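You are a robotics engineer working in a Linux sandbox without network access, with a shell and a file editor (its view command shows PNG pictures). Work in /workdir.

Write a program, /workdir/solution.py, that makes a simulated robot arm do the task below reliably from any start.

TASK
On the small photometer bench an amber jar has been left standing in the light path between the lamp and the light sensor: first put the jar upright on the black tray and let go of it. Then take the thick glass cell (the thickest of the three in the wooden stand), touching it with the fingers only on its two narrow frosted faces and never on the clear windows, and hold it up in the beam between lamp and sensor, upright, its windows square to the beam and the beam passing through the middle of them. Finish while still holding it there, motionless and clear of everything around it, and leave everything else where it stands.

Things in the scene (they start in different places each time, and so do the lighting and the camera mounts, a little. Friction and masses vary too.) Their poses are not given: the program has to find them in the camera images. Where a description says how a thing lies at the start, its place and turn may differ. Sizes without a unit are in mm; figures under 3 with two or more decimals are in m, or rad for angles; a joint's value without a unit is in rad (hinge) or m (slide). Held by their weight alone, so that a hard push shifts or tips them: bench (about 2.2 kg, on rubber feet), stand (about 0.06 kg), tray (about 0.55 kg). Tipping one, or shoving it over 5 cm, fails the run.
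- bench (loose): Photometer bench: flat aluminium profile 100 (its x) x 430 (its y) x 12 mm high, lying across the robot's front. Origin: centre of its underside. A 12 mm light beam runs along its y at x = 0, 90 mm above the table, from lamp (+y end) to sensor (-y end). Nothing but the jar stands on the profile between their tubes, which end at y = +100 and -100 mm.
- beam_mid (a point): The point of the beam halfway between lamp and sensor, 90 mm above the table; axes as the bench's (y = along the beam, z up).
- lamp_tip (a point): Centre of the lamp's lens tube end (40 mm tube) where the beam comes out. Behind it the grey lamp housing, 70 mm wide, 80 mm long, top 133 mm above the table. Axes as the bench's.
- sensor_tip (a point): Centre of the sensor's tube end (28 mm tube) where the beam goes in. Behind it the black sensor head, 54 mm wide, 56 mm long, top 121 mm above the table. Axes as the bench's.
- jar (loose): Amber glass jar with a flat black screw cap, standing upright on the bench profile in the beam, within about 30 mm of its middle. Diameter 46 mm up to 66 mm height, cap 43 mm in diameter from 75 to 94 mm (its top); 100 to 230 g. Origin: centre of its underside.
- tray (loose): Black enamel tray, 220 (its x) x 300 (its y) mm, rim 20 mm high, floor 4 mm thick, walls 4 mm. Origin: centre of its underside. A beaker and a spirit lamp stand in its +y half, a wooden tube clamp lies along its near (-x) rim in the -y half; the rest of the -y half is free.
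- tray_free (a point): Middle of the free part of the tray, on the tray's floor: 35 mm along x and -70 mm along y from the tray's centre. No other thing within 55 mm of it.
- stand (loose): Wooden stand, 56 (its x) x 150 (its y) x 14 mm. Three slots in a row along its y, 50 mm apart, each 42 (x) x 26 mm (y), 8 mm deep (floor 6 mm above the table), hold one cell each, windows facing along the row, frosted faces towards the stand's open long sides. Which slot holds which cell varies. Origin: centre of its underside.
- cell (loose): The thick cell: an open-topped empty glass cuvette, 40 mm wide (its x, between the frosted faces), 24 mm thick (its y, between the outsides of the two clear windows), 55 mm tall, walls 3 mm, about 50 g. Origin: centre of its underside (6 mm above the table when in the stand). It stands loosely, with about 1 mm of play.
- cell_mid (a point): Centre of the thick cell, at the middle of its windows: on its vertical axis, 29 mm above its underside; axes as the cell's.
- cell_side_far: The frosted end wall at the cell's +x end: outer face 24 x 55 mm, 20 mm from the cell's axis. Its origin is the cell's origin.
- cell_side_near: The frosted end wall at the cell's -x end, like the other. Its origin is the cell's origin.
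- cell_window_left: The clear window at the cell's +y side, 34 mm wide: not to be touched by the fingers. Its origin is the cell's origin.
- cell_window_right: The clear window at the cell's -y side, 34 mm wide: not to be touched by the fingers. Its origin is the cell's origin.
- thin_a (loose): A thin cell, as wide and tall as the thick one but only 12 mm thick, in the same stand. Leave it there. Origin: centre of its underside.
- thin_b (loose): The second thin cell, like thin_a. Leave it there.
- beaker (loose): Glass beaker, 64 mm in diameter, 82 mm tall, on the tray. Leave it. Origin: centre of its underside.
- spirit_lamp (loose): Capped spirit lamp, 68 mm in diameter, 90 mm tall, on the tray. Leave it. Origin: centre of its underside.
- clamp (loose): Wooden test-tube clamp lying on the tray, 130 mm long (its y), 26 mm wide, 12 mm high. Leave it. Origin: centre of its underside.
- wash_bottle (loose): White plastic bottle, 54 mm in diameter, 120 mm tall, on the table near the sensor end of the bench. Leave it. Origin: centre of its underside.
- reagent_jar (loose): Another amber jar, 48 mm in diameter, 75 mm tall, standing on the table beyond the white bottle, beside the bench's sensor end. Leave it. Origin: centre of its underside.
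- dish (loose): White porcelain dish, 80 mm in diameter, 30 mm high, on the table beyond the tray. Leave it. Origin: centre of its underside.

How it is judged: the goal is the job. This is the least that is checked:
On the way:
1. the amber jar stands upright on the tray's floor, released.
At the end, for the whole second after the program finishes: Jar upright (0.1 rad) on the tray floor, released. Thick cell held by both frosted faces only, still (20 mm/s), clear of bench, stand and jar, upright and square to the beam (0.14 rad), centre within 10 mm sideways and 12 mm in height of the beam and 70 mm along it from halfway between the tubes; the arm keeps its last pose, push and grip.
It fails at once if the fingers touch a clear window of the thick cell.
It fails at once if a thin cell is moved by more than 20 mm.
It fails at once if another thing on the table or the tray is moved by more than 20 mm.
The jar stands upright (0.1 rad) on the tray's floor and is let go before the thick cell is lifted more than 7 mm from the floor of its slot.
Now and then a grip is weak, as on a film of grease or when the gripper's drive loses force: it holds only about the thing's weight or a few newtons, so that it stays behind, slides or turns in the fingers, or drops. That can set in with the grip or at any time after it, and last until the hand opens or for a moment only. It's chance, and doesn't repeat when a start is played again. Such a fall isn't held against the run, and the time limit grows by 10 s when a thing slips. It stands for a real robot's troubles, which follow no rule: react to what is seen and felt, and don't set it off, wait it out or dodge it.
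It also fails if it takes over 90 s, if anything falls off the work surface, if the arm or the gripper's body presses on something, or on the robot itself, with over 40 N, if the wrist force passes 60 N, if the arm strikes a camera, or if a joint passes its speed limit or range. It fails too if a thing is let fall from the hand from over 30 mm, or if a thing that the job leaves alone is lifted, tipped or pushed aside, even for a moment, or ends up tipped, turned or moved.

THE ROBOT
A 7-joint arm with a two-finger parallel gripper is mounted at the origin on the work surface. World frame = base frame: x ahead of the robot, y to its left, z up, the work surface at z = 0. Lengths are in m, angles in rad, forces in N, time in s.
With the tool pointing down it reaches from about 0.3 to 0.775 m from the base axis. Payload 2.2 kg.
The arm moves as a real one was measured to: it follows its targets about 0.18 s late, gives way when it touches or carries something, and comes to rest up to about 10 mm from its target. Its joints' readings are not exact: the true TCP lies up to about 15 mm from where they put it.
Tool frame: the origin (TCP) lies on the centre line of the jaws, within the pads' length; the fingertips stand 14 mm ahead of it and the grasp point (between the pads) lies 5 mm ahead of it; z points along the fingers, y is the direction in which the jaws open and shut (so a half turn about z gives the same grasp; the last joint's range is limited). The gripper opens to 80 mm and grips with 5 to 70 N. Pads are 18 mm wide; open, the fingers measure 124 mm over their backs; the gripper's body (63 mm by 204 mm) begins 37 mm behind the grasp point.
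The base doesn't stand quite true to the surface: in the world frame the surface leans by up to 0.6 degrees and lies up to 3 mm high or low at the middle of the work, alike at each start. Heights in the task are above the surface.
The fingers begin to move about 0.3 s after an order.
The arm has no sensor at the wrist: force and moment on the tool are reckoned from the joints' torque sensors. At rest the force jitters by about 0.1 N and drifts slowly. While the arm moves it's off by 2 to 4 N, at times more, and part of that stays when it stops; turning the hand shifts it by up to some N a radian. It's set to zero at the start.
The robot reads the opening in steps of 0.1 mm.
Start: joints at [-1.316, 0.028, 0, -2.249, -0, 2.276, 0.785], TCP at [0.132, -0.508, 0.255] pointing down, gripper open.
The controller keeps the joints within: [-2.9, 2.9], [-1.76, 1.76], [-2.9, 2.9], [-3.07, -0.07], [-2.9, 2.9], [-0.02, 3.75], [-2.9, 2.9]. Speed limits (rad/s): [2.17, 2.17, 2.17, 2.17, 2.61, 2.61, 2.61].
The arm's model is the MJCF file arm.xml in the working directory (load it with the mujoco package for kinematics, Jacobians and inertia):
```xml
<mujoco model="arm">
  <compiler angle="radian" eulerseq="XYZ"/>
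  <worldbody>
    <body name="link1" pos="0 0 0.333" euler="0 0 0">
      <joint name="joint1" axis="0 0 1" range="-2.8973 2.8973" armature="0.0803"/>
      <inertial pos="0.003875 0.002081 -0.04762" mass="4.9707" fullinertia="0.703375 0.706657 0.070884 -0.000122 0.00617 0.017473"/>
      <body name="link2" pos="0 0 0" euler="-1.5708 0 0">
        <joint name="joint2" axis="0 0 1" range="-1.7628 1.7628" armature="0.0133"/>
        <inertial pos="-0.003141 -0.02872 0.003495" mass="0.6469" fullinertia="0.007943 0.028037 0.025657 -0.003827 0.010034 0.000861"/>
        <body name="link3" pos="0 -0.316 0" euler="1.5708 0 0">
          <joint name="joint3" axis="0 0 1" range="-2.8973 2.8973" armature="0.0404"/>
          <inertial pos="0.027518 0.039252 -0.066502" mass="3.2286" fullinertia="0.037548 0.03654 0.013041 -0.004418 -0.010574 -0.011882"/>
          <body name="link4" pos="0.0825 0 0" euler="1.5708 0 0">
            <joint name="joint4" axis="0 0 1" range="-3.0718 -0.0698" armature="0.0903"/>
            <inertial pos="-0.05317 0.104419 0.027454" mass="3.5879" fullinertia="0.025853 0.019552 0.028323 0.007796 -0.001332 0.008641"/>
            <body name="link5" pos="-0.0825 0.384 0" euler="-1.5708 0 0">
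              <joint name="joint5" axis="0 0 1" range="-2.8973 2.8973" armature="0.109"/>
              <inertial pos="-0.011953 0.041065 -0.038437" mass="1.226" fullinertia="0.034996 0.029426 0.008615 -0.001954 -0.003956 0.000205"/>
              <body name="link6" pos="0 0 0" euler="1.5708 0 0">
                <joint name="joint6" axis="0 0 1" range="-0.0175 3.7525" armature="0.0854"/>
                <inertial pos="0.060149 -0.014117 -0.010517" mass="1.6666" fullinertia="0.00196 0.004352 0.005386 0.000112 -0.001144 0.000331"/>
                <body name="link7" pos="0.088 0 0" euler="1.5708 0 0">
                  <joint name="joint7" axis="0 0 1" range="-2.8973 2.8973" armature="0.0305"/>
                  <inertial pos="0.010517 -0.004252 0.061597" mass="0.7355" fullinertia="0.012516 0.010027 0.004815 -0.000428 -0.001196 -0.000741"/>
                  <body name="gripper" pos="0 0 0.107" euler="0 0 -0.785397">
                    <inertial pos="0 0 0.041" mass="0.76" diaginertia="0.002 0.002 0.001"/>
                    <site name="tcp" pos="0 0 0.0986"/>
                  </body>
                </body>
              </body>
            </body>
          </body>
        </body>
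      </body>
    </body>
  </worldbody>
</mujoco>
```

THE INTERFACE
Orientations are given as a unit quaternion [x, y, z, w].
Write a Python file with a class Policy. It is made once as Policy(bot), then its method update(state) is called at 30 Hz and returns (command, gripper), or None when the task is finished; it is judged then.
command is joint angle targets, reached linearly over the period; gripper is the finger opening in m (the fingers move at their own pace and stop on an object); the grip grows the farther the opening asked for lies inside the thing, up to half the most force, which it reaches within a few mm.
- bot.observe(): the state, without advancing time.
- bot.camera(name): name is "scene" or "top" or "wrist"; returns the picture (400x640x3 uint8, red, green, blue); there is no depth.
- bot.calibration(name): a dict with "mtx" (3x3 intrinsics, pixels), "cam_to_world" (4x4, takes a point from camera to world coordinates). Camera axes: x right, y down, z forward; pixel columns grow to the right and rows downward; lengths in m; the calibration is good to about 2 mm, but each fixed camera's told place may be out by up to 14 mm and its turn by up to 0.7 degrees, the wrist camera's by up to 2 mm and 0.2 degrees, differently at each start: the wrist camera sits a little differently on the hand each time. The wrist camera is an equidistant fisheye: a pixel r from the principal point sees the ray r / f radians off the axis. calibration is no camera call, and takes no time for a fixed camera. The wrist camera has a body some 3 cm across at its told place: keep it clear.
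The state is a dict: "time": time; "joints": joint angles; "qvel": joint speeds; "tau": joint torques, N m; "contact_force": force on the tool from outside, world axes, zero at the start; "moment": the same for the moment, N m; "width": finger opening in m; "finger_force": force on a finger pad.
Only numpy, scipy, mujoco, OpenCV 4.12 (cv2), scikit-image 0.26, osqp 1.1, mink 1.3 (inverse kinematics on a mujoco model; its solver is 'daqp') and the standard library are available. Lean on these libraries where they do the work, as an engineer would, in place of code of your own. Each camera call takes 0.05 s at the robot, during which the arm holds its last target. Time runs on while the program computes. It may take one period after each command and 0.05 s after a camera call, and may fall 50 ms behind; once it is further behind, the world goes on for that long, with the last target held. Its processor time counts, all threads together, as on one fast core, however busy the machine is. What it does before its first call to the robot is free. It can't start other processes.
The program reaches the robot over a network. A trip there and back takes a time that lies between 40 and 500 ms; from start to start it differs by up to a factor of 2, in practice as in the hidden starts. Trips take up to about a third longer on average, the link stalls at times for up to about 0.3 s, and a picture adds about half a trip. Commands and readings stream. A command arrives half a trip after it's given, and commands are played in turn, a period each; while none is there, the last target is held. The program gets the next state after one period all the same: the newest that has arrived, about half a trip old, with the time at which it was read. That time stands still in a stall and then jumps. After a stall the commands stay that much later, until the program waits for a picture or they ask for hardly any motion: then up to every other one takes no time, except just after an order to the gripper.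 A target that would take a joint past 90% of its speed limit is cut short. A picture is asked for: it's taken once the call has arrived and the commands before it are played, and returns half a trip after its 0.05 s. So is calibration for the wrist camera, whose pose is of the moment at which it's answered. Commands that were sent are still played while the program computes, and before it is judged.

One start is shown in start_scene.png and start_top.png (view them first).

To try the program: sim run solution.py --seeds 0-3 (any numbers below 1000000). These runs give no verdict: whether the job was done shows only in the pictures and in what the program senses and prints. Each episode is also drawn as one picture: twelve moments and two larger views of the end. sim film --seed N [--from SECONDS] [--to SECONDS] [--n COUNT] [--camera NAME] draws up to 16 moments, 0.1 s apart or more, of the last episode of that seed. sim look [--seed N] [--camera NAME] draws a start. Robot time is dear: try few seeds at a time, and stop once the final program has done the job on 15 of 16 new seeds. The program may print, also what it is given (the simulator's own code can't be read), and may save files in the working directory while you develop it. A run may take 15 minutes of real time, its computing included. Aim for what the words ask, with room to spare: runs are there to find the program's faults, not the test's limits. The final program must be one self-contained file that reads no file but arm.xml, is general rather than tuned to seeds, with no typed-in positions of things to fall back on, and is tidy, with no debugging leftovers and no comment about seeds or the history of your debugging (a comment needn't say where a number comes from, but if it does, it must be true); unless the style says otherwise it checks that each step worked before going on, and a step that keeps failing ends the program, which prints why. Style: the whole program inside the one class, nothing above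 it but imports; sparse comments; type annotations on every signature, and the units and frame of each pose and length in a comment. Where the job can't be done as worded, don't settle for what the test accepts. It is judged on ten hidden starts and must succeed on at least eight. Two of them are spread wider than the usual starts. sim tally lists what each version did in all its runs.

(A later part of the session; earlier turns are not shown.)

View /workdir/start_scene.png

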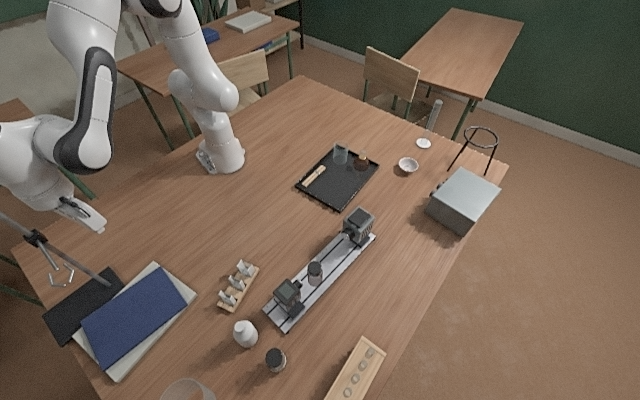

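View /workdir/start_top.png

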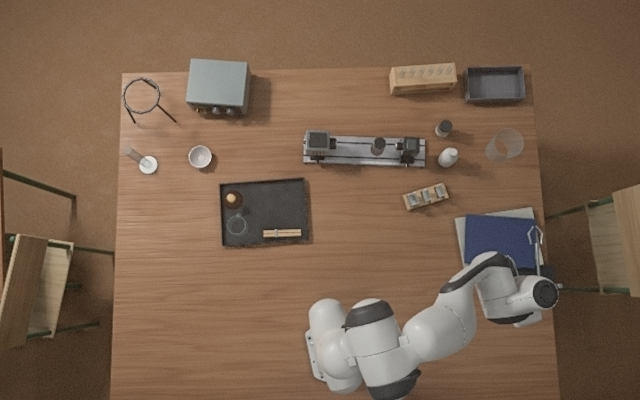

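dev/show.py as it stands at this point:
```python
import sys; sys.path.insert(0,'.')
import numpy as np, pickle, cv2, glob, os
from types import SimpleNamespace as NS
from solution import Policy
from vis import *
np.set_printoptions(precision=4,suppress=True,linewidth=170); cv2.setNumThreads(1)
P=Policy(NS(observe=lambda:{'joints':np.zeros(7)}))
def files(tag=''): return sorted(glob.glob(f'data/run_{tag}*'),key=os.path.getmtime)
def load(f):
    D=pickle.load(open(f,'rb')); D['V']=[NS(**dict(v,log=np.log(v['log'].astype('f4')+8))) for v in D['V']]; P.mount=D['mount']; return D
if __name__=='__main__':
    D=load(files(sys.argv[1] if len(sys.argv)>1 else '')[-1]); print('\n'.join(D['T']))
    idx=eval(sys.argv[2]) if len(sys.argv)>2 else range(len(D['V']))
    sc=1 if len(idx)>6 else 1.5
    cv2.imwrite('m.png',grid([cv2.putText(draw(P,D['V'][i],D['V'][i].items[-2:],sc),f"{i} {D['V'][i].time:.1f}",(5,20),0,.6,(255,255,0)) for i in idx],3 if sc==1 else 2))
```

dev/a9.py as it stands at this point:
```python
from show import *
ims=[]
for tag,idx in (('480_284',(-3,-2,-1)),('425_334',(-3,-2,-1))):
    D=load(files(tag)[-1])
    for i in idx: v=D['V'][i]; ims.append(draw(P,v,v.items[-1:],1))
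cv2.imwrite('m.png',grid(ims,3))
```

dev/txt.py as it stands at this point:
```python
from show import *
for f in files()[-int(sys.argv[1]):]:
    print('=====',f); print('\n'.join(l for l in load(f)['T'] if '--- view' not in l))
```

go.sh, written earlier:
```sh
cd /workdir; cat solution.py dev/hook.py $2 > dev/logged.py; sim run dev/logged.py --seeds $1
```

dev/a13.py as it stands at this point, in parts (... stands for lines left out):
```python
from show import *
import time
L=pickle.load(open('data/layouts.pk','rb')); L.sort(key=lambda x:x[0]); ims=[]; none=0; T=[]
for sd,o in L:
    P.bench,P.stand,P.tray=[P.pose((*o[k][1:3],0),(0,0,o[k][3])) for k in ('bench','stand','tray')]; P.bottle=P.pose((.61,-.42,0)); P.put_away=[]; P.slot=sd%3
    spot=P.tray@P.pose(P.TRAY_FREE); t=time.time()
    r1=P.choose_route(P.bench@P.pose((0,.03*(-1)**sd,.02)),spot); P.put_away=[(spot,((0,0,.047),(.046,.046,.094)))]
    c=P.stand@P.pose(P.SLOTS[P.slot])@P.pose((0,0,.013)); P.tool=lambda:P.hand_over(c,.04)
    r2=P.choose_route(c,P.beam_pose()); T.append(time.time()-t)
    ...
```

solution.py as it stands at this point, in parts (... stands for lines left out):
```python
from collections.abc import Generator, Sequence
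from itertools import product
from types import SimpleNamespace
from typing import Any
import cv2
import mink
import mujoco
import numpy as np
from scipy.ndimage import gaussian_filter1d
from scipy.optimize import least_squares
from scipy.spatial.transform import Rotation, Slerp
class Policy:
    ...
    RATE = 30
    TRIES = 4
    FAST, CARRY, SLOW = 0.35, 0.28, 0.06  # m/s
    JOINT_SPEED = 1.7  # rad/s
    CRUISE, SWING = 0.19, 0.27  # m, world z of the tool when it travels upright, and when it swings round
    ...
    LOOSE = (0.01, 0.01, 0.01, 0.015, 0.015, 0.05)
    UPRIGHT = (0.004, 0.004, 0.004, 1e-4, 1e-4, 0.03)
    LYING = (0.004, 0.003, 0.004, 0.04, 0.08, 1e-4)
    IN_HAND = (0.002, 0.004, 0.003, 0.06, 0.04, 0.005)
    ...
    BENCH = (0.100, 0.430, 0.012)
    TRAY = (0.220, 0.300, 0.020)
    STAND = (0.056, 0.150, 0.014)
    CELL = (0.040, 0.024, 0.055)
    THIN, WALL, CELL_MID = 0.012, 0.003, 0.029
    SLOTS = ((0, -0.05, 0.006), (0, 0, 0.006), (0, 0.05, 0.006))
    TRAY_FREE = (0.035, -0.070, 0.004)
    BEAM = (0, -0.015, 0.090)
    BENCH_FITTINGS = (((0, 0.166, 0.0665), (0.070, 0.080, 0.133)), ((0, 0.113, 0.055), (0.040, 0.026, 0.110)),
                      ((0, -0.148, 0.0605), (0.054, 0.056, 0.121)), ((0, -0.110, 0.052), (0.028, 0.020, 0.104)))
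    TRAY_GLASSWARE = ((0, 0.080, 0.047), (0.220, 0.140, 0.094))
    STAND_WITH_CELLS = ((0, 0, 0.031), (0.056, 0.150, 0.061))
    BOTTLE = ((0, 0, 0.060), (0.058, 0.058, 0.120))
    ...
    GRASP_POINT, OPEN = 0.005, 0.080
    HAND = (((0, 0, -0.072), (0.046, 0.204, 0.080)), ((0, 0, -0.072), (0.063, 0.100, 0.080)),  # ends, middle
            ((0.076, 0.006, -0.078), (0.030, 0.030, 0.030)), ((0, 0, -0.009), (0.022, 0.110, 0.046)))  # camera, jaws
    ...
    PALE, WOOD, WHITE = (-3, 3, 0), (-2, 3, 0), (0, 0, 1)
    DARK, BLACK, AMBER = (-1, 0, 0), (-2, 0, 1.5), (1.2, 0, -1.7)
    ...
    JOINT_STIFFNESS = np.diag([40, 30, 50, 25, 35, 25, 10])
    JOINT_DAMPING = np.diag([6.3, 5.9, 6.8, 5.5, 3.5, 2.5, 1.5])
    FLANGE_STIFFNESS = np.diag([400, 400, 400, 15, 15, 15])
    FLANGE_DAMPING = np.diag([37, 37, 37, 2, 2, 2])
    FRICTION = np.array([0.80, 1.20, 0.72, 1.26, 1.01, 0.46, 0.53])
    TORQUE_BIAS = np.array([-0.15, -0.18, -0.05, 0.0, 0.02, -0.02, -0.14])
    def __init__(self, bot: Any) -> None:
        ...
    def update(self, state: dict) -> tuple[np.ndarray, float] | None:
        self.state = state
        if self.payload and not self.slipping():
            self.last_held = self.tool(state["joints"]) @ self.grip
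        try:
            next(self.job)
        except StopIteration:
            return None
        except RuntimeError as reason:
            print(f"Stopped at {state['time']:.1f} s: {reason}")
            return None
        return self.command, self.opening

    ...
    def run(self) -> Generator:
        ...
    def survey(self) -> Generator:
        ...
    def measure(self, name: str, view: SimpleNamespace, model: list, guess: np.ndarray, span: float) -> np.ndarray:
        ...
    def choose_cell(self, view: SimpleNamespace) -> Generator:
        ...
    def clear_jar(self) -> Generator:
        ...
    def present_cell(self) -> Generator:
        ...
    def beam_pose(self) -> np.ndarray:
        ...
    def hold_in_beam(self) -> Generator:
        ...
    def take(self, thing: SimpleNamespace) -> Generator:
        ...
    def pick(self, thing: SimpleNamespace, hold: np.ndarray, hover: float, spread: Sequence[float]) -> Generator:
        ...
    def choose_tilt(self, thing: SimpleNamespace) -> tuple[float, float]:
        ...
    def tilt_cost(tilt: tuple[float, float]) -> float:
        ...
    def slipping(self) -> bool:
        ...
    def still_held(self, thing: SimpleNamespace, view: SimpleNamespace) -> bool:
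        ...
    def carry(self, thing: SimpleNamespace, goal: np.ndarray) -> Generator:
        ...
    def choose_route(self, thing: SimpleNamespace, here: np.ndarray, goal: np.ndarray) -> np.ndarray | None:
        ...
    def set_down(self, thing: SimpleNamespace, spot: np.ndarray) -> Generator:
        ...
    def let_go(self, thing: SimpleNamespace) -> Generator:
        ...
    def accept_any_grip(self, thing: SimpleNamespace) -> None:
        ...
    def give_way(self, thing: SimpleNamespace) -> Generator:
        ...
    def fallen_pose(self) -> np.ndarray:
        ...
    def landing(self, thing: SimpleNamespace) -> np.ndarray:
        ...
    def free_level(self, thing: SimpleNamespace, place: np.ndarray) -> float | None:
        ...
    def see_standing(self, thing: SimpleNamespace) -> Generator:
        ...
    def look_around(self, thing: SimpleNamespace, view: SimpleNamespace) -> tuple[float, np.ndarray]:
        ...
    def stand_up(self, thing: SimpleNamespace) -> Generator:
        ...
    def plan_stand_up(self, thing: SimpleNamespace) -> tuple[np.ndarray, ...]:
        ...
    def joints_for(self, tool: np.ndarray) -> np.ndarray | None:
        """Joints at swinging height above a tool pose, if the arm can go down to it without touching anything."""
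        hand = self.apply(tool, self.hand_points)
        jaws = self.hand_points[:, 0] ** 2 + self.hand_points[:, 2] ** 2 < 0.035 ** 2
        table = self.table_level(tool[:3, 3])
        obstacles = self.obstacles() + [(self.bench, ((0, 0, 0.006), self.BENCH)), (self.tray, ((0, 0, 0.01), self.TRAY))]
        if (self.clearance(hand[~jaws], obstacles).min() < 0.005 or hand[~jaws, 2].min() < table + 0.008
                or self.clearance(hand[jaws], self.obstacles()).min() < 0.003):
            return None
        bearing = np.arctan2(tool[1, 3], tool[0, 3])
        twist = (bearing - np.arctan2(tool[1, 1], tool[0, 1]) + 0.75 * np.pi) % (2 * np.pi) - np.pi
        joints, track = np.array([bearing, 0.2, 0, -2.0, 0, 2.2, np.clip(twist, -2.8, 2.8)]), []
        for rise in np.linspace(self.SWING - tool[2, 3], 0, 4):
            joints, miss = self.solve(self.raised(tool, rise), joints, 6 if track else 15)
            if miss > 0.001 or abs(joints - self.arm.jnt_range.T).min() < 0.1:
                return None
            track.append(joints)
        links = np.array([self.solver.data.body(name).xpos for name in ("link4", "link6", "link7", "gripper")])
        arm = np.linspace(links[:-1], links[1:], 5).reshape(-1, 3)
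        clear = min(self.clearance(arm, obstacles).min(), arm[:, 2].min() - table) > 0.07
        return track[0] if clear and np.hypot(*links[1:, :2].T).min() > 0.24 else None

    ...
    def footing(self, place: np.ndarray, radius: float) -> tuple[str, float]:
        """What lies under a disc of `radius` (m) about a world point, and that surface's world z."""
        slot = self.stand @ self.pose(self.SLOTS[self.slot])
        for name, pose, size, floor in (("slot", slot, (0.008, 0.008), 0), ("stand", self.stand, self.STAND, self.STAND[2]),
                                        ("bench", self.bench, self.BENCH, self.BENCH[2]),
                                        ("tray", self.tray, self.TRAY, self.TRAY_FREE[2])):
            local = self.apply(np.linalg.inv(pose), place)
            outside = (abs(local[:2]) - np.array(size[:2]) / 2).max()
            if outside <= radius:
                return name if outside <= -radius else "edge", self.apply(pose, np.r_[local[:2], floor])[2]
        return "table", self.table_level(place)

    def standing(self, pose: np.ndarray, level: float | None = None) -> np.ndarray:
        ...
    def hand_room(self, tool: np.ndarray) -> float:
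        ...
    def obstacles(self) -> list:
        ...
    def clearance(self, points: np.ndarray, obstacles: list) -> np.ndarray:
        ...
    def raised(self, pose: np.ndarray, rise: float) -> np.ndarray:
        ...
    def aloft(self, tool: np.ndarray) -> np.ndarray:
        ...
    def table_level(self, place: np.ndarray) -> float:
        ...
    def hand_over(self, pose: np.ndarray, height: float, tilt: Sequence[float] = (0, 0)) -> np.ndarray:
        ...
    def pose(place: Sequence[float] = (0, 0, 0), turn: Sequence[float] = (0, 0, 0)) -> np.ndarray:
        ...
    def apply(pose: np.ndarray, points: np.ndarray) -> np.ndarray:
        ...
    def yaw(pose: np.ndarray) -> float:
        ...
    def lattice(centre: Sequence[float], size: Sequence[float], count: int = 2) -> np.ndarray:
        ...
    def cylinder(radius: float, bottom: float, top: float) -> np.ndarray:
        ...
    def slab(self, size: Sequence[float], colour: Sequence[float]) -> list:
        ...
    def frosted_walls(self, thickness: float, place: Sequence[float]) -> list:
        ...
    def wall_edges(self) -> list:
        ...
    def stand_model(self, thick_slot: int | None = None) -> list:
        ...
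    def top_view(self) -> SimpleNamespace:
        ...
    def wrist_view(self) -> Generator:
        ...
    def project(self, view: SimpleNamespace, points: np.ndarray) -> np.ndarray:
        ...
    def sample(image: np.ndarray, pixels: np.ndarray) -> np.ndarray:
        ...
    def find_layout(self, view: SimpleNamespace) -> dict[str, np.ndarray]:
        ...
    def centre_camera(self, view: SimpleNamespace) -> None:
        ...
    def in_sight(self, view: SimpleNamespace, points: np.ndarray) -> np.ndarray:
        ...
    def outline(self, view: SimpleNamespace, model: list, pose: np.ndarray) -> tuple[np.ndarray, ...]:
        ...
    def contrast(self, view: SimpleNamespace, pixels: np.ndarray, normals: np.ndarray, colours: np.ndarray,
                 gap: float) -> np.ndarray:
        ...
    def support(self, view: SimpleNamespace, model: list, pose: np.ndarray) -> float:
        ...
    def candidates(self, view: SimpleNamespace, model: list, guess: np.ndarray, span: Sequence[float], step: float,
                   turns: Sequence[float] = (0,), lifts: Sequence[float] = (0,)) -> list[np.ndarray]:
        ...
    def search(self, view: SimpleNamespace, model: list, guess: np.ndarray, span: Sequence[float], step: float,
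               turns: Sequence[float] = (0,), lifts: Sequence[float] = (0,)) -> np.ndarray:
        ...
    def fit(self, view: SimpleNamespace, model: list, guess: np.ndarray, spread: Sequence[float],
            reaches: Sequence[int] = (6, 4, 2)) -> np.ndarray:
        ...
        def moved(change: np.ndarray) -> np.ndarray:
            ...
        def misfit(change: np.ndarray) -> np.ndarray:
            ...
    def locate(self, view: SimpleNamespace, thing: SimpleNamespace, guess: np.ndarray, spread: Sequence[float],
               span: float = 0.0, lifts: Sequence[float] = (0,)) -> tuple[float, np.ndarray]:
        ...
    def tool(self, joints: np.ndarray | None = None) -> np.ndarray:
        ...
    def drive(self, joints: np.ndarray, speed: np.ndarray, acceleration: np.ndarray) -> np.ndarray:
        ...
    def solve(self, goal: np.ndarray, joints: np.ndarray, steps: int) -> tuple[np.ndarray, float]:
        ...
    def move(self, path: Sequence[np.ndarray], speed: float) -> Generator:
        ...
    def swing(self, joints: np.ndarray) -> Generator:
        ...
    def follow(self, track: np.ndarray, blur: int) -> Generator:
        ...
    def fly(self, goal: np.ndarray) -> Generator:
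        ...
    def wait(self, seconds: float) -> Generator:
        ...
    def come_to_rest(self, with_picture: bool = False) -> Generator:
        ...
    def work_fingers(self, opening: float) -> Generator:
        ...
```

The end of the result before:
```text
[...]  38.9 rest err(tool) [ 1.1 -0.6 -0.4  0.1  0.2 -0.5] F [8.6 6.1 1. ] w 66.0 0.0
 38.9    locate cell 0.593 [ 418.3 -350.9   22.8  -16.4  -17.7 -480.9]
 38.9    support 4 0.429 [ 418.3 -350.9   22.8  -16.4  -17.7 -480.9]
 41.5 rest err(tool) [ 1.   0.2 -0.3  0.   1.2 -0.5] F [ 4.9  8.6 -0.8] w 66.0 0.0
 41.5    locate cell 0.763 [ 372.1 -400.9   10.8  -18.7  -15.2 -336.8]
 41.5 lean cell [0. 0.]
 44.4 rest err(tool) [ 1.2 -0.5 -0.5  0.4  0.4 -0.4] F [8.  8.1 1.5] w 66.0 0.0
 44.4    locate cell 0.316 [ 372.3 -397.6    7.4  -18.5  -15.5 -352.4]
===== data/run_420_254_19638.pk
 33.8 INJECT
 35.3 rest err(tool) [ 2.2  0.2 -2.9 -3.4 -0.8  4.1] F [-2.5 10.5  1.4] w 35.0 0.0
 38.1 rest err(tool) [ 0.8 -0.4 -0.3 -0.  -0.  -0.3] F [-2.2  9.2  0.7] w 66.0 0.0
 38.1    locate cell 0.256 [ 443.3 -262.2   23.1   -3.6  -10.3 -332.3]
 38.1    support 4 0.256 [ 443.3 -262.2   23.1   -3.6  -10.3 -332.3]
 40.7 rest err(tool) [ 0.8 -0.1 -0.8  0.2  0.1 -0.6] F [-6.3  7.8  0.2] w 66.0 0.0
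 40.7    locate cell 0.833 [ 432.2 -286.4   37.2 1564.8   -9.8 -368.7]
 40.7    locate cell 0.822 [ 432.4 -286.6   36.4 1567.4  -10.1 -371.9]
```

```bash
cd /workdir; cat > dev/a9.py <<'E'
from show import *
ims=[]
for tag,idx in (('395_259',(-3,-2,-1)),('425_334',(-4,-2,-1)),('420_254',(-3,-2,-1))):
    D=load(files(tag)[-1])
    for i in idx: v=D['V'][i]; ims.append(draw(P,v,v.items[-1:],1))
cv2.imwrite('m.png',grid(ims,3))
E
python dev/a9.py
```

View /workdir/m.png

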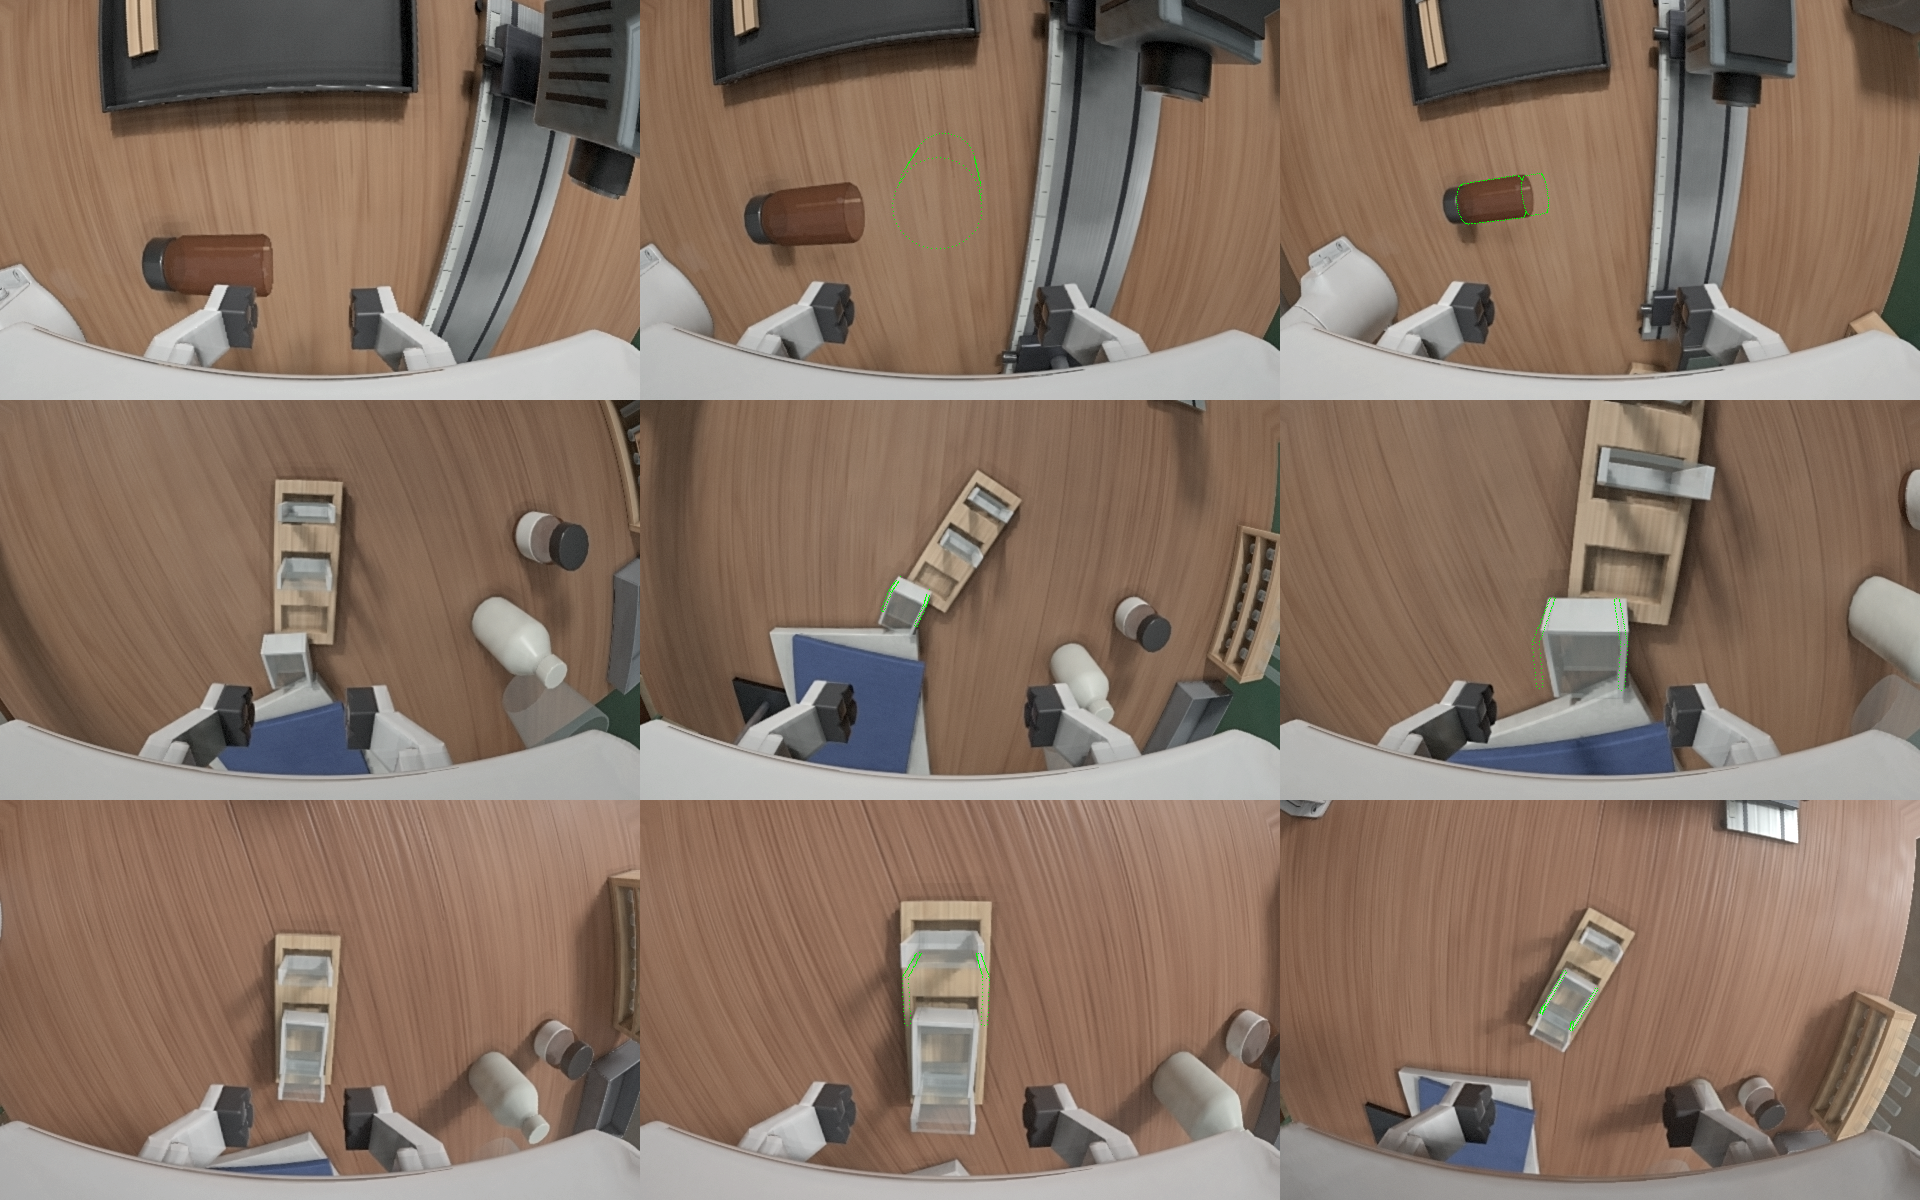

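```bash
cd /workdir; sed -i 's/("slot", slot, (0.008, 0.008), 0)/("slot", slot, (0.012, 0.018), 0)/' solution.py; cat > dev/a14.py <<'E'
from show import *
from collections import Counter
import time,inspect,textwrap,solution
src=textwrap.dedent(inspect.getsource(Policy.joints_for))
src=src.replace("return None","return why('hand')",1).replace("return None","return why(f'ik miss={miss>0.001} lim={abs(joints - self.arm.jnt_range.T).min(0).argmin() if abs(joints - self.arm.jnt_range.T).min()<.1 else None}')",1).replace("else None\n","else why('arm' if not clear else 'base')\n")
C=Counter()
def why(w): C[(stage,w)]+=1
exec(src); 
def jf(self,tool):
    global stage
    stage='pick' if np.linalg.norm((tool-th.pose)[:2,3])<.1 and abs(tool[2,3]-th.pose[2,3])<.02 else 'put'
    r=joints_for(self,tool)
    if r is not None: C[(stage,'ok')]+=1
    return r
Policy.joints_for=jf
L=pickle.load(open('data/layouts.pk','rb')); rng=np.random.default_rng(0); P.bottle=P.pose((.61,-.42,0))
for th in (P.jar,P.cell):
  ok=n=0
  for k in range(50):
    sd,o=L[rng.integers(130)]; P.bench,P.stand,P.tray=[P.pose((*o[k][1:3],0),(0,0,o[k][3])) for k in ('bench','stand','tray')]; P.slot=sd%3
    c=P.stand@P.pose(P.SLOTS[P.slot]); P.tool=lambda:P.hand_over(c,.053)
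    r=P.choose_route(th,P.bench,P.tray@P.pose(P.TRAY_FREE)) if th is P.jar else P.choose_route(th,c,P.beam_pose())
    if r is None: continue
    ln=np.linalg.norm(np.diff(r,axis=0),axis=1); i=rng.choice(len(ln),p=ln/ln.sum()); d=(r[i+1]-r[i])/ln[i]; c=r[i]+d*(ln[i]*rng.uniform()+.06)
    if P.clearance(c[None],P.obstacles())[0]<.04 or P.footing(c,.01)[0]=='edge': continue
    c[2]=P.footing(c,0)[1]; yaw=np.arctan2(d[1],d[0])+np.pi/2+rng.normal()*.5 if th is P.jar else np.pi+rng.uniform(-.5,.5)
    th.pose=P.pose(c,(0,0,yaw))@P.pose((0,0,th.depth/2),(np.pi/2,0,0))@P.pose((0,0,-th.height/2)); C.clear(); n+=1; t=time.time()
    try: h=P.plan_stand_up(th)[0]; ok+=1
    except RuntimeError: print(c.round(2),P.apply(np.linalg.inv(P.bench),c).round(2)[:2],round(yaw,1),dict(C),round(time.time()-t,2))
  print(th.name,ok,n)
E
python dev/a14.py
```

```text
[0.47 0.25 0.  ] [-0.17  0.14] 2.8 {('pick', 'hand'): 10} 0.01
[0.42 0.26 0.  ] [-0.18  0.16] 2.7 {('pick', 'hand'): 10} 0.01
[0.52 0.26 0.  ] [-0.17  0.23] 2.4 {('pick', 'hand'): 10} 0.01
[0.34 0.31 0.  ] [-0.34  0.25] 3.3 {('pick', 'hand'): 9, ('pick', 'ik miss=True lim=6'): 1} 0.02
[0.35 0.35 0.  ] [-0.17  0.44] 3.8 {('pick', 'hand'): 10} 0.01
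[0.42 0.17 0.  ] [-0.25  0.07] 3.9 {('pick', 'hand'): 10} 0.01
[0.49 0.3  0.  ] [-0.15  0.3 ] 2.4 {('pick', 'hand'): 10} 0.01
[0.42 0.22 0.  ] [-0.25  0.15] 4.0 {('pick', 'hand'): 10} 0.01
[0.35 0.26 0.  ] [-0.3   0.09] 3.3 {('pick', 'hand'): 10} 0.01
[0.43 0.36 0.  ] [-0.1   0.42] 1.9 {('pick', 'hand'): 10} 0.01
[0.44 0.36 0.  ] [-0.1   0.42] 2.1 {('pick', 'hand'): 10} 0.01
[0.42 0.29 0.  ] [-0.18  0.19] 2.7 {('pick', 'hand'): 10} 0.01
[0.5  0.36 0.  ] [-0.18  0.28] 3.3 {('pick', 'hand'): 10} 0.01
[0.36 0.27 0.  ] [-0.29  0.28] 3.7 {('pick', 'hand'): 10} 0.02
jar 28 42
[0.56 0.21 0.  ] [-0.07  0.03] 3.6 {('pick', 'hand'): 10} 0.01
[ 0.29 -0.07  0.  ] [-0.25 -0.1 ] 3.6 {('pick', 'ik miss=True lim=3'): 1, ('pick', 'hand'): 1, ('pick', 'ik miss=False lim=3'): 8} 0.03
[ 0.47 -0.17  0.  ] [-0.14 -0.09] 3.6 {('pick', 'hand'): 10} 0.01
[ 0.28 -0.03  0.  ] [-0.25 -0.08] 3.6 {('pick', 'ik miss=True lim=3'): 7, ('pick', 'hand'): 1, ('pick', 'ik miss=False lim=3'): 2} 0.03
[0.65 0.03 0.01] [-0.01 -0.02] 2.8 {('pick', 'hand'): 5, ('pick', 'ik miss=True lim=6'): 2, ('pick', 'ik miss=False lim=6'): 1, ('pick', 'ok'): 2, ('put', 'hand'): 169, ('put', 'ik miss=True lim=6'): 5, ('put', 'ik miss=True lim=1'): 5, ('put', 'arm'): 10, ('put', 'ik miss=True lim=3'): 1, ('put', 'ik miss=True lim=None'): 1, ('put', 'ik miss=False lim=6'): 1} 0.23
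[ 0.66 -0.02  0.01] [-0.03 -0.02] 3.1 {('pick', 'hand'): 5, ('pick', 'ik miss=False lim=6'): 2, ('pick', 'ok'): 3, ('put', 'hand'): 306, ('put', 'ik miss=False lim=4'): 1, ('put', 'ik miss=True lim=6'): 3, ('put', 'arm'): 9, ('put', 'ik miss=True lim=None'): 3, ('put', 'ik miss=True lim=1'): 1, ('put', 'ik miss=False lim=6'): 1} 0.33
[ 0.52 -0.01  0.  ] [-0.12  0.02] 3.1 {('pick', 'hand'): 10} 0.01
[ 0.62 -0.01  0.  ] [-0.07 -0.  ] 2.7 {('pick', 'hand'): 5, ('pick', 'ik miss=True lim=6'): 2, ('pick', 'ik miss=False lim=6'): 1, ('pick', 'ok'): 2, ('put', 'hand'): 198, ('put', 'ik miss=True lim=6'): 3, ('put', 'ik miss=False lim=4'): 1, ('put', 'arm'): 9, ('put', 'ik miss=True lim=None'): 3, ('put', 'ik miss=True lim=1'): 1, ('put', 'ik miss=False lim=6'): 1} 0.24
[ 0.44 -0.03  0.  ] [-0.07  0.02] 3.2 {('pick', 'hand'): 6, ('pick', 'ik miss=False lim=6'): 1, ('pick', 'ok'): 3, ('put', 'hand'): 165, ('put', 'arm'): 43, ('put', 'ik miss=True lim=1'): 15, ('put', 'ik miss=True lim=3'): 44, ('put', 'ik miss=True lim=6'): 16, ('put', 'ik miss=False lim=3'): 4, ('put', 'ik miss=True lim=None'): 1} 0.53
[0.56 0.11 0.01] [-0.03 -0.01] 3.1 {('pick', 'hand'): 5, ('pick', 'ik miss=True lim=6'): 2, ('pick', 'ik miss=False lim=6'): 1, ('pick', 'ok'): 2, ('put', 'hand'): 143, ('put', 'ik miss=True lim=None'): 1, ('put', 'arm'): 14, ('put', 'ik miss=True lim=1'): 2, ('put', 'ik miss=True lim=6'): 2, ('put', 'ik miss=True lim=3'): 3, ('put', 'ik miss=False lim=3'): 3} 0.22
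[ 0.4  -0.24  0.  ] [-0.2  -0.29] 3.1 {('pick', 'hand'): 10} 0.01
[ 0.3  -0.06  0.  ] [-0.23 -0.03] 3.5 {('pick', 'ik miss=False lim=3'): 9, ('pick', 'hand'): 1} 0.03
[ 0.64 -0.05  0.01] [ 0.03 -0.02] 3.5 {('pick', 'hand'): 6, ('pick', 'ok'): 4, ('put', 'hand'): 349, ('put', 'ik miss=True lim=5'): 3, ('put', 'ik miss=True lim=3'): 3, ('put', 'ik miss=True lim=1'): 3, ('put', 'ik miss=True lim=6'): 9, ('put', 'arm'): 16, ('put', 'ik miss=False lim=3'): 1} 0.4
[ 0.63 -0.06  0.01] [-0.   -0.01] 2.8 {('pick', 'hand'): 5, ('pick', 'ik miss=True lim=6'): 1, ('pick', 'ik miss=False lim=6'): 2, ('pick', 'ok'): 2, ('put', 'hand'): 113, ('put', 'ik miss=True lim=None'): 1, ('put', 'ik miss=True lim=3'): 1, ('put', 'arm'): 5} 0.14
[0.52 0.06 0.  ] [-0.07  0.01] 2.7 {('pick', 'hand'): 6, ('pick', 'ik miss=True lim=6'): 4} 0.02
cell 26 41
```

```bash
cd /workdir; sed -i 's/jnt_range.T).min() < 0.1:/jnt_range.T).min() < 0.05:/' solution.py; . dev/mk.sh; mk 0.5 2.2; sh dev/go.sh 8 dev/inj.py; sh dev/go.sh 1 dev/inj.py;  mk 1.6 2.3; sh dev/go.sh 15 dev/inj.py; python dev/txt.py 3 | awk '/=====/{print;p=0} /INJECT/{p=1} p' | cut -c1-110
```

```text
seed 8: ran (90.94 s, 2.48 s of it while the program computed)
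  peaks (forces smoothed over 0.04 s; joint_speed as a share of its limit): {'wrist_N': 9.86, 'joint_speed': 0.56}
  printed:
    inject 0.5 34.0
    The grip on the cell is not good at 34.8 s.
    The cell has toppled.
    beam error mm/mrad [-0.2  0.1  1.4  5.2 -1.5 -1.7]
    Done at 89.3 s: the jar is on the tray and the thick cell is in the beam.
    saved 425_334
seed 8 drawn, picture: /workdir/pics/film_29_8.png
1 run
seed 1: ran (50.1 s, 2.19 s of it while the program computed)
  peaks (forces smoothed over 0.04 s; joint_speed as a share of its limit): {'wrist_N': 8.22, 'joint_speed': 0.47}
  printed:
    The grip on the cell is not good at 32.0 s.
    inject 0.0 33.8
    beam error mm/mrad [ 0.2 -0.7  0.4 -6.  -0.7 -0.1]
    Done at 48.4 s: the jar is on the tray and the thick cell is in the beam.
    saved 420_254
seed 1 drawn, picture: /workdir/pics/film_30_1.png
1 run
seed 15: ran (74.7 s, 1.73 s of it while the program computed)
  peaks (forces smoothed over 0.04 s; joint_speed as a share of its limit): {'wrist_N': 9.11, 'joint_speed': 0.65}
  printed:
    inject 1.6 18.9
    The grip on the jar is not good at 19.5 s.
    The jar has toppled.
    The grip on the cell is not good at 58.6 s.
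    beam error mm/mrad [-0.1  0.2  1.9  1.1 -1.1 -0.7]
    Done at 73.2 s: the jar is on the tray and the thick cell is in the beam.
    saved 385_184
seed 15 drawn, picture: /workdir/pics/film_31_15.png
1 run
===== data/run_425_334_19759.pk
 34.0 INJECT
 35.9 rest err(tool) [ 1.2  2.1 -0.9 -1.3 -0.4  8. ] F [6.8 9.9 0.9] w 35.0 0.0
 39.3 rest err(tool) [ 0.7 -0.4  0.   0.2  0.1 -0.3] F [7.3 8.1 1.6] w 66.0 0.0
 39.3    locate cell 0.164 [ 396.1 -247.5    7.8  -20.6  -12.  -274.6]
 39.3    support 4 0.111 [ 396.1 -247.5    7.8  -20.6  -12.  -274.6]
 41.8 rest err(tool) [ 0.5 -0.1 -0.2  0.1  0.8 -0.2] F [ 5.9  7.5 -3.4] w 66.0 0.0
 41.8    locate cell 0.964 [ 359.9 -178.3   19.7 1530.7    1.   280. ]
 41.8    locate cell 0.959 [ 360.  -178.5   19.5 1525.8   -0.3  280.7]
 41.8    locate cell 0.393 [ 421.3 -268.3   32.1 1547.2   17.6 1079.5]
 46.4 rest err(tool) [ 2.4 -1.   0.2  1.7  5.9  2.9] F [ 7.3 10.3 -1.6] w 66.0 0.0
 46.4    locate cell 0.917 [  378.4  -224.5    18.8  1596.3    -1.4 -2851.2]
 48.7 rest err(tool) [ 2.2 -1.2 -0.3  1.7  4.8  2.5] F [ 5.3 10.2 -2.1] w 66.0 0.0
 48.7    locate cell 0.806 [  378.4  -223.9    18.1  1589.2    -1.4 -2850.4]
 50.0 rest err(tool) [ 2.1 -1.  -0.5  0.9  4.8  2.4] F [ 5.1 11.6 -2. ] w 66.0 0.0
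 50.0    locate cell 0.806 [  378.3  -223.9    18.   1586.6    -1.4 -2850.7]
 52.5 rest err(tool) [ 2.1 -1.  -0.4  0.9  5.3  2.7] F [ 6.5 10.4 -3.4] w 39.8 35.0
 52.5    locate cell 0.671 [  376.3  -222.5    32.9  1582.2     0.  -2845. ]
 52.5    locate cell 0.652 [  376.3  -222.5    32.9  1584.7    -0.2 -2845.1]
 52.5    locate cell 0.477 [  377.1  -220.9    29.   1444.6     4.3 -2824.8]
 52.5    locate cell 0.6 [  375.9  -220.2    41.   1742.7    -2.2 -2843.5]
 52.5    locate cell 0.291 [  375.8  -220.     16.   1198.6     4.1 -2841.8]
 52.5    locate cell 0.518 [  375.7  -218.7    47.4  1955.2    -7.1 -2837.7]
 52.5    locate cell 0.464 [  374.7  -218.3    32.8  1563.6     0.3 -2875.1]
 52.5    locate cell 0.542 [  379.9  -218.9    35.   1606.1    -2.  -2759.9]
 52.5    locate cell -0.016 [  369.4  -234.5    33.2  1550.2     1.3 -3057.9]
 52.5    locate cell 0.35 [  383.4  -216.6    33.6  1553.4    -2.4 -2680.9]
 52.5    in hand True [ 0.4 -0.1 -0.4  1.   8.4 -0.8]
 62.1 rest err(tool) [ 2.7 -0.4 -2.4  0.8  4.9 -2.5] F [1.7 1.4 5. ] w 39.8 34.9
 70.4 rest err(tool) [-0.2  0.1  0.2 -0.6 -0.8 -0.3] F [8.2 2.9 0.3] w 66.0 0.0
 70.4    locate cell 0.695 [  486.8   -61.1     7.8     1.6   -23.8 -1387.2]
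 70.4    support 4 0.177 [  486.8   -61.1     7.8     1.6   -23.8 -1387.2]
 73.8 rest err(tool) [ 0.2  0.5  0.2  0.2  0.3 -0.4] F [ 4.3  8.1 -1. ] w 66.0 0.0
 73.8    locate cell 0.9 [  485.2   -64.2    11.8     1.4   -23.8 -1378. ]
 73.8    locate cell 0.859 [  483.7   -64.9    10.9    -0.4   -23.8 -1303.3]
 73.8    locate cell 0.859 [  486.4   -64.2    11.3     3.    -23.6 -1445.1]
 73.8    locate cell 0.343 [  483.4   -99.     17.9  1631.      2.  -2958. ]
 73.8    locate cell 0.328 [ 473.4  -44.3   15.8 1535.8   -1.2  177.3]
 73.8    locate cell 0.34 [  483.5   -98.7    19.   1630.4     4.3 -2952.4]
 73.8 lean cell [0. 0.]
 76.9 rest err(tool) [-0.2 -0.1  0.1 -0.6 -0.7 -0. ] F [7.3 4.  0.9] w 66.0 0.0
 76.9    locate cell 0.72 [  486.8   -61.      7.2     1.4   -23.8 -1380.3]
 79.0 rest err(tool) [-0.3 -0.1 -0.4 -0.5 -0.3 -0.4] F [ 6.   1.5 -0.1] w 66.0 0.0
 79.0    locate cell 0.375 [  487.5   -60.3     5.3     0.    -23.8 -1321.7]
 80.2 rest err(tool) [-0.3 -0.1 -0.3 -0.2 -0.4 -0.2] F [5.9 0.6 0.4] w 66.0 0.0
 80.2    locate cell 0.406 [  487.    -60.1     4.      0.1   -23.8 -1323.7]
 82.8 rest err(tool) [-0.4 -0.1 -0.5 -0.5 -0.5 -0.1] F [ 8.   1.3 -2. ] w 40.1 34.5
 82.8    locate cell 0.495 [  486.7   -60.1    22.2    -3.7   -21.7 -1323.4]
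 82.8    locate cell 0.506 [  486.8   -60.1    23.5    -0.9   -20.9 -1323.5]
 82.8    locate cell 0.342 [  477.3   -63.4     8.8  -170.    -40.5 -1320.4]
 82.8    locate cell 0.329 [  492.3   -57.5    23.6   208.     -4.8 -1319.4]
 82.8    locate cell 0.326 [  471.2   -63.9    19.5  -347.1   -21.3 -1324.9]
 82.8    locate cell 0.25 [  498.6   -55.2    25.1   372.7     5.1 -1311.6]
 82.8    locate cell 0.103 [  487.1   -63.6    23.4   -21.1  -101.9 -1323.4]
 82.8    locate cell 0.288 [  484.4   -57.8    23.8   -28.2    39.2 -1322.9]
 82.8    locate cell 0.027 [  489.3   -69.4    15.6   -22.5  -229.6 -1323.4]
 82.8    locate cell 0.06 [  484.8   -50.3     8.3    -4.8   172.2 -1323.7]
 82.8    in hand True [ 0.4  0.2  1.7 -3.3  2.6  0.2]
 87.4 rest err(tool) [-0.  -0.4 -1.3 -0.8  0.1  0.1] F [6.7 9.6 0.9] w 40.1 34.5
 87.4    locate cell 0.878 [668.7  97.2  74.9 -29.3  -1.5 106.5]
 87.4    in hand True [ 0.3 -0.6  2.  -5.8  2.8 -0.8]
 87.4    support 1 0.948 [666.5 111.    7.7 -23.6  -3.3 110.6]
 88.7 rest err(tool) [-0.1 -0.3 -1.2 -0.7 -0.   0.4] F [ 8.4  9.4 -0.9] w 40.1 34.5
 88.7    locate cell 0.884 [667.6  97.7  70.3 -17.6  -5.7 110.3]
 88.7    in hand True [ 0.4 -0.3  2.1  0.2  1.1 -0.8]
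 88.7    support 1 0.933 [666.5 111.    7.7 -23.6  -3.3 111.4]
 89.3 rest err(tool) [ 0.  0. -0. -0.  0. -0.] F [ 8.3  9.5 -0.9] w 40.1 34.5
 89.3    locate cell 0.89 [667.6  97.6  70.3 -18.4  -4.9 110.3]
 89.3    in hand True [ 0.4 -0.4  2.1 -0.6  1.9 -0.8]
 89.3    support 1 0.942 [666.5 111.    7.6 -23.6  -3.3 111.9]
 89.3 BEAM True [-0.2  0.1  1.4  5.2 -1.5 -1.7]
===== data/run_420_254_19805.pk
 33.8 INJECT
 35.3 rest err(tool) [ 0.9 -0.4 -0.7  0.  -0.2 -0.6] F [-1.2  9.4 -0.7] w 66.0 0.0
 35.3    locate cell 0.712 [ 430.9 -290.1   14.6   -4.8  -12.4 -327.3]
 35.3    support 4 0.712 [ 430.9 -290.1   14.6   -4.8  -12.4 -327.3]
 35.3 lean cell [0. 0.]
 36.9 rest err(tool) [ 0.9 -0.5 -0.4 -0.   0.3 -0.1] F [-2.1  7.5  0.6] w 66.0 0.0
 36.9    locate cell 0.703 [ 431.8 -289.1   14.9   -4.9  -12.4 -320.6]
 38.7 rest err(tool) [ 1.1 -0.5 -0.6 -0.1  0.3 -0.1] F [-0.   7.4  0.9] w 66.0 0.0
 38.7    locate cell 0.721 [ 432.1 -288.3   14.2   -4.9  -12.4 -320.3]
 41.2 rest err(tool) [ 0.2 -0.8 -0.9  0.1 -0.1  0. ] F [-0.8  9.4 -2. ] w 39.8 35.0
 41.2    locate cell 0.727 [ 430.4 -288.3   30.9  -23.5   -8.9 -320.2]
 41.2    in hand True [ -0.6  -0.8  -0.1 -18.5   3.4   0.1]
 45.8 rest err(tool) [-0.2 -0.2 -0.5 -0.6  0.2 -0. ] F [-2.7  7.8  0.4] w 39.8 35.0
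 45.8    locate cell 0.475 [585.4 116.6  72.8  -7.4  -6.9 168.6]
 45.8    locate cell 0.506 [585.7 115.8  74.5 -25.8 -11.6 168.5]
 45.8    locate cell 0.586 [ 587.1  108.8   74.2 -178.1  -12.8  169.7]
 45.8    locate cell 0.36 [584.2 122.1  73.2 167.8  -5.1 170.6]
 45.8    locate cell 0.526 [ 588.7  100.9   74.8 -364.3  -17.8  174. ]
 45.8    locate cell 0.254 [583.3 130.7  75.3 374.8 -22.2 164.2]
 45.8    locate cell 0.253 [ 593.4  118.9   48.5    7.8 -116.2  170.6]
 45.8    locate cell 0.468 [584.  119.2  71.3  43.7  15.5 166.7]
 45.8    locate cell 0.069 [ 594.2  119.    67.9   12.6 -190.2  171.9]
 45.8    locate cell 0.255 [574.2 115.9  51.1 -48.9 182.1 168.3]
 45.8    in hand True [-0.7  0.   1.6  2.6  2.3 -1.1]
 45.8    support 1 0.953 [583.7 131.    6.6 -10.2  -8.6 171.8]
 47.4 rest err(tool) [-0.4  0.2 -0.7 -0.6 -0.1  0.4] F [-3.8  7.8  0.6] w 39.8 35.0
 47.4    locate cell 0.517 [586.  116.   68.2 -16.7  -9.3 171.9]
 47.4    locate cell 0.527 [586.  116.2  68.5 -12.4 -10.1 171.9]
 47.4    locate cell 0.614 [ 587.7  108.8   70.  -177.   -16.7  172.6]
 47.4    locate cell 0.353 [584.6 121.8  69.1 182.4  -2.6 174.5]
 47.4    locate cell 0.523 [ 588.7  102.4   73.  -348.7  -17.3  175.8]
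 47.4    locate cell 0.206 [583.9 128.2  72.5 384.6 -16.9 170.9]
 47.4    locate cell 0.238 [ 593.7  119.1   44.8    5.1 -118.2  173.7]
 47.4    locate cell 0.413 [583.5 119.   60.1  30.5  36.4 171.2]
 47.4    locate cell 0.066 [ 599.9  120.5   43.3  -27.8 -208.1  175.3]
 47.4    locate cell 0.252 [577.3 117.   63.7 -16.4 194.7 169.5]
 47.4    in hand True [-0.7 -0.3  1.3 -3.9  2.2 -0.7]
 47.4    support 1 0.949 [583.8 131.    6.5 -10.2  -8.6 172.2]
 48.4 rest err(tool) [ 0. -0.  0.  0.  0.  0.] F [-3.2  7.6  1.1] w 39.8 35.0
 48.4    locate cell 0.514 [586.  116.1  68.1 -16.2  -9.3 171.8]
 48.4    locate cell 0.524 [586.  116.1  68.6 -13.1  -9.7 172. ]
 48.4    locate cell 0.597 [ 587.6  108.8   70.2 -175.2  -15.4  172.6]
 48.4    locate cell 0.375 [584.5 121.7  68.7 191.4   2.1 175.3]
 48.4    locate cell 0.512 [ 588.9  101.8   70.4 -341.7  -16.3  175.2]
 48.4    locate cell 0.258 [583.7 128.6  71.8 377.6 -12.8 172.4]
 48.4    locate cell 0.244 [ 593.8  118.8   44.6    1.3 -119.4  173.7]
 48.4    locate cell 0.378 [583.4 118.9  57.6  25.8  37.1 171.2]
 48.4    locate cell 0.067 [ 600.   120.5   43.5  -34.9 -205.8  175.1]
 48.4    locate cell 0.23 [577.5 116.   64.7 -18.1 199.  169.7]
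 48.4    in hand True [-0.7 -0.3  1.2 -3.3  2.2 -0.8]
 48.4    support 1 0.948 [583.7 131.    6.5 -10.2  -8.6 171.9]
 48.4 BEAM True [ 0.2 -0.7  0.4 -6.  -0.7 -0.1]
===== data/run_385_184_19875.pk
 18.9 INJECT
 20.2 rest err(tool) [ 1.1  0.7 -1.8 -2.9 -0.1 17.3] F [-2.6 -1.1  0.7] w 36.0 0.0
 23.1 rest err(tool) [-0.5  0.1 -0.  -0.3 -0.4  0.4] F [-4.5 -2.7  3.5] w 72.0 0.0
 23.1    locate jar 0.077 [527.6  36.6   8.9   1.9  -3.2  39.5]
 23.1    support 2 0.077 [527.6  36.6   8.9   1.9  -3.2  39.5]
 25.3 rest err(tool) [-0.2  0.2 -0.3 -0.5 -0.2  0.5] F [-1.6 -4.4  0.7] w 72.0 0.0
 25.3    locate jar 0.273 [452.2  59.5   4.1   1.9  -3.2  39.5]
 25.3    locate jar 0.868 [  501.6    59.     29.7  1619.3     2.1 -1544.7]
 25.3    locate jar 0.869 [  501.6    59.     29.5  1615.5     0.4 -1545.9]
 25.3    locate jar 0.553 [ 434.9   57.7   28.7 1536.3   -2.2 1591.9]
 30.7 rest err(tool) [ 1.4 -0.3  1.   0.1  3.8  2. ] F [ 0.6 -2.   3.8] w 72.0 0.0
 30.7    locate jar 0.843 [  498.9    67.6    27.9  1604.8     0.3 -1543.7]
 32.7 rest err(tool) [ 1.9  0.1  0.4 -0.4  3.7  2.6] F [-0.1 -2.6  2.1] w 72.0 0.0
 32.7    locate jar 0.743 [  498.2    66.3    28.6  1597.      0.4 -1546.2]
 35.2 rest err(tool) [ 3.2 -1.   1.2  1.7  6.9  1.5] F [ 0.  -2.8 -1.8] w 42.1 35.0
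 35.2    locate jar 0.664 [  494.7    66.1    41.4  1578.2    -1.1 -1541.7]
 35.2    locate jar 0.651 [  494.7    66.1    41.4  1578.7    -1.1 -1541.2]
 35.2    locate jar 0.604 [  495.3    65.5    26.2  1399.1    -1.9 -1553. ]
 35.2    locate jar 0.449 [  490.7    65.3    57.   1771.1    -0.8 -1548.6]
 35.2    locate jar 0.621 [  491.1    65.6    10.1  1195.2    -4.  -1555.6]
 35.2    locate jar 0.19 [  484.6    64.9    73.2  1974.3     0.7 -1551.8]
 35.2    locate jar 0.372 [  493.2    57.6    42.4  1577.3     1.  -1645.7]
 35.2    locate jar 0.657 [  494.8    73.3    41.8  1593.7    -2.8 -1452.5]
 35.2    locate jar 0.61 [  494.     49.3    41.4  1588.9     3.2 -1763.5]
 35.2    locate jar 0.648 [  491.1    81.     42.4  1566.9    -4.8 -1356. ]
 35.2    in hand True [ -1.   -0.8   0.6 -11.9   6.3  -0. ]
 44.1 rest err(tool) [ 18.9   2.6  -1.8  -0.2  24.5 -12.7] F [-4.8 -3.2  8.8] w 42.1 35.0
 51.8 rest err(tool) [-1.1  1.8 -0.2 -1.6 -0.9  1.2] F [-3.8 -2.8  2.2] w 72.0 0.0
 51.8    locate jar 0.679 [ 432.8  401.4    5.3    2.9   -2.3 -321.6]
 51.8    support 2 0.679 [ 432.8  401.4    5.3    2.9   -2.3 -321.6]
 51.8 lean cell [0. 0.]
 55.6 rest err(tool) [-0.1 -0.4  0.2  0.2 -0.4  0.1] F [-2.4 -2.5  3.1] w 66.0 0.0
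 55.6    locate cell 0.809 [ 390.8 -194.3   13.6    2.8   -2.5 -272.2]
 57.5 rest err(tool) [ 0.2 -0.6 -0.1  0.  -0.3 -0. ] F [-3.3 -1.3  3.1] w 66.0 0.0
 57.5    locate cell 0.812 [ 391.3 -193.2   13.3    2.8   -2.5 -269.4]
 58.9 rest err(tool) [ 0.  0.  0. -0.  0.  0.] F [-3.4 -2.   3.2] w 40.0 6.6
 58.9    locate cell 0.813 [ 390.6 -193.7   13.2  -18.6   -4.4 -269.3]
 58.9    in hand True [ -0.5  -0.7  -0.1 -21.4  -1.9   0.1]
 61.5 rest err(tool) [ 0.3 -0.3 -0.3 -0.1 -0.4 -0.3] F [-1.9 -0.5  1. ] w 66.0 0.0
 61.5    locate cell 0.807 [ 389.6 -194.9   13.8    2.8   -2.5 -276. ]
 61.5    support 4 0.807 [ 389.6 -194.9   13.8    2.8   -2.5 -276. ]
 61.5 lean cell [0. 0.]
 63.0 rest err(tool) [ 0.3 -0.4 -0.  -0.  -0.2 -0.1] F [-3.6 -4.6  2.5] w 66.0 0.0
 63.0    locate cell 0.848 [ 390.2 -194.    13.6    2.8   -2.5 -278.6]
 64.9 rest err(tool) [ 0.1 -0.5 -0.3 -0.1 -0.4  0. ] F [-4.2 -1.7  3.3] w 66.0 0.0
 64.9    locate cell 0.82 [ 390.6 -193.    13.2    2.8   -2.5 -278.6]
 67.2 rest err(tool) [ 0.3 -0.5 -0.3 -0.1 -0.3 -0.5] F [-2.9 -3.3 -0.7] w 39.8 34.9
 67.2    locate cell 0.899 [ 389.8 -193.1   29.4  -13.6  -10.7 -277.8]
 67.2    in hand True [ -0.2  -0.6  -0.2 -16.2  -8.    0.3]
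 71.4 rest err(tool) [ 0.4 -0.4 -1.  -0.6  0.  -0.3] F [-3.4 -3.7  1. ] w 39.8 34.9
 71.4    locate cell 0.86 [ 678.1  -12.7   71.4  -19.4  -12.1 -157.9]
 71.4    in hand True [ -0.1  -0.9  -0.4 -22.   -8.8   0.4]
 71.4    support 1 0.941 [ 680.3    2.8    7.     2.5   -2.8 -156.3]
 72.6 rest err(tool) [ 0.2 -0.3 -1.3 -0.7 -0.4 -0.4] F [-3.9 -2.9  1.5] w 39.8 34.9
 72.6    locate cell 0.884 [ 677.6  -11.9   69.3    3.1   -4.3 -155.9]
 72.6    in hand True [ -0.1  -0.8  -0.4 -20.9  -9.5   0.5]
 72.6    support 1 0.957 [ 680.1    2.8    6.7    2.5   -2.8 -154.9]
 73.2 rest err(tool) [ 0.  0. -0. -0. -0. -0.] F [-3.9 -2.6  1.3] w 39.8 34.9
 73.2    locate cell 0.863 [ 677.6  -11.9   69.4    3.6   -3.9 -155.9]
 73.2    in hand True [ -0.1  -0.8  -0.3 -20.5  -9.1   0.5]
 73.2    support 1 0.935 [ 680.2    2.8    6.5    2.5   -2.8 -155.2]
 73.2 BEAM True [-0.1  0.2  1.9  1.1 -1.1 -0.7]
```

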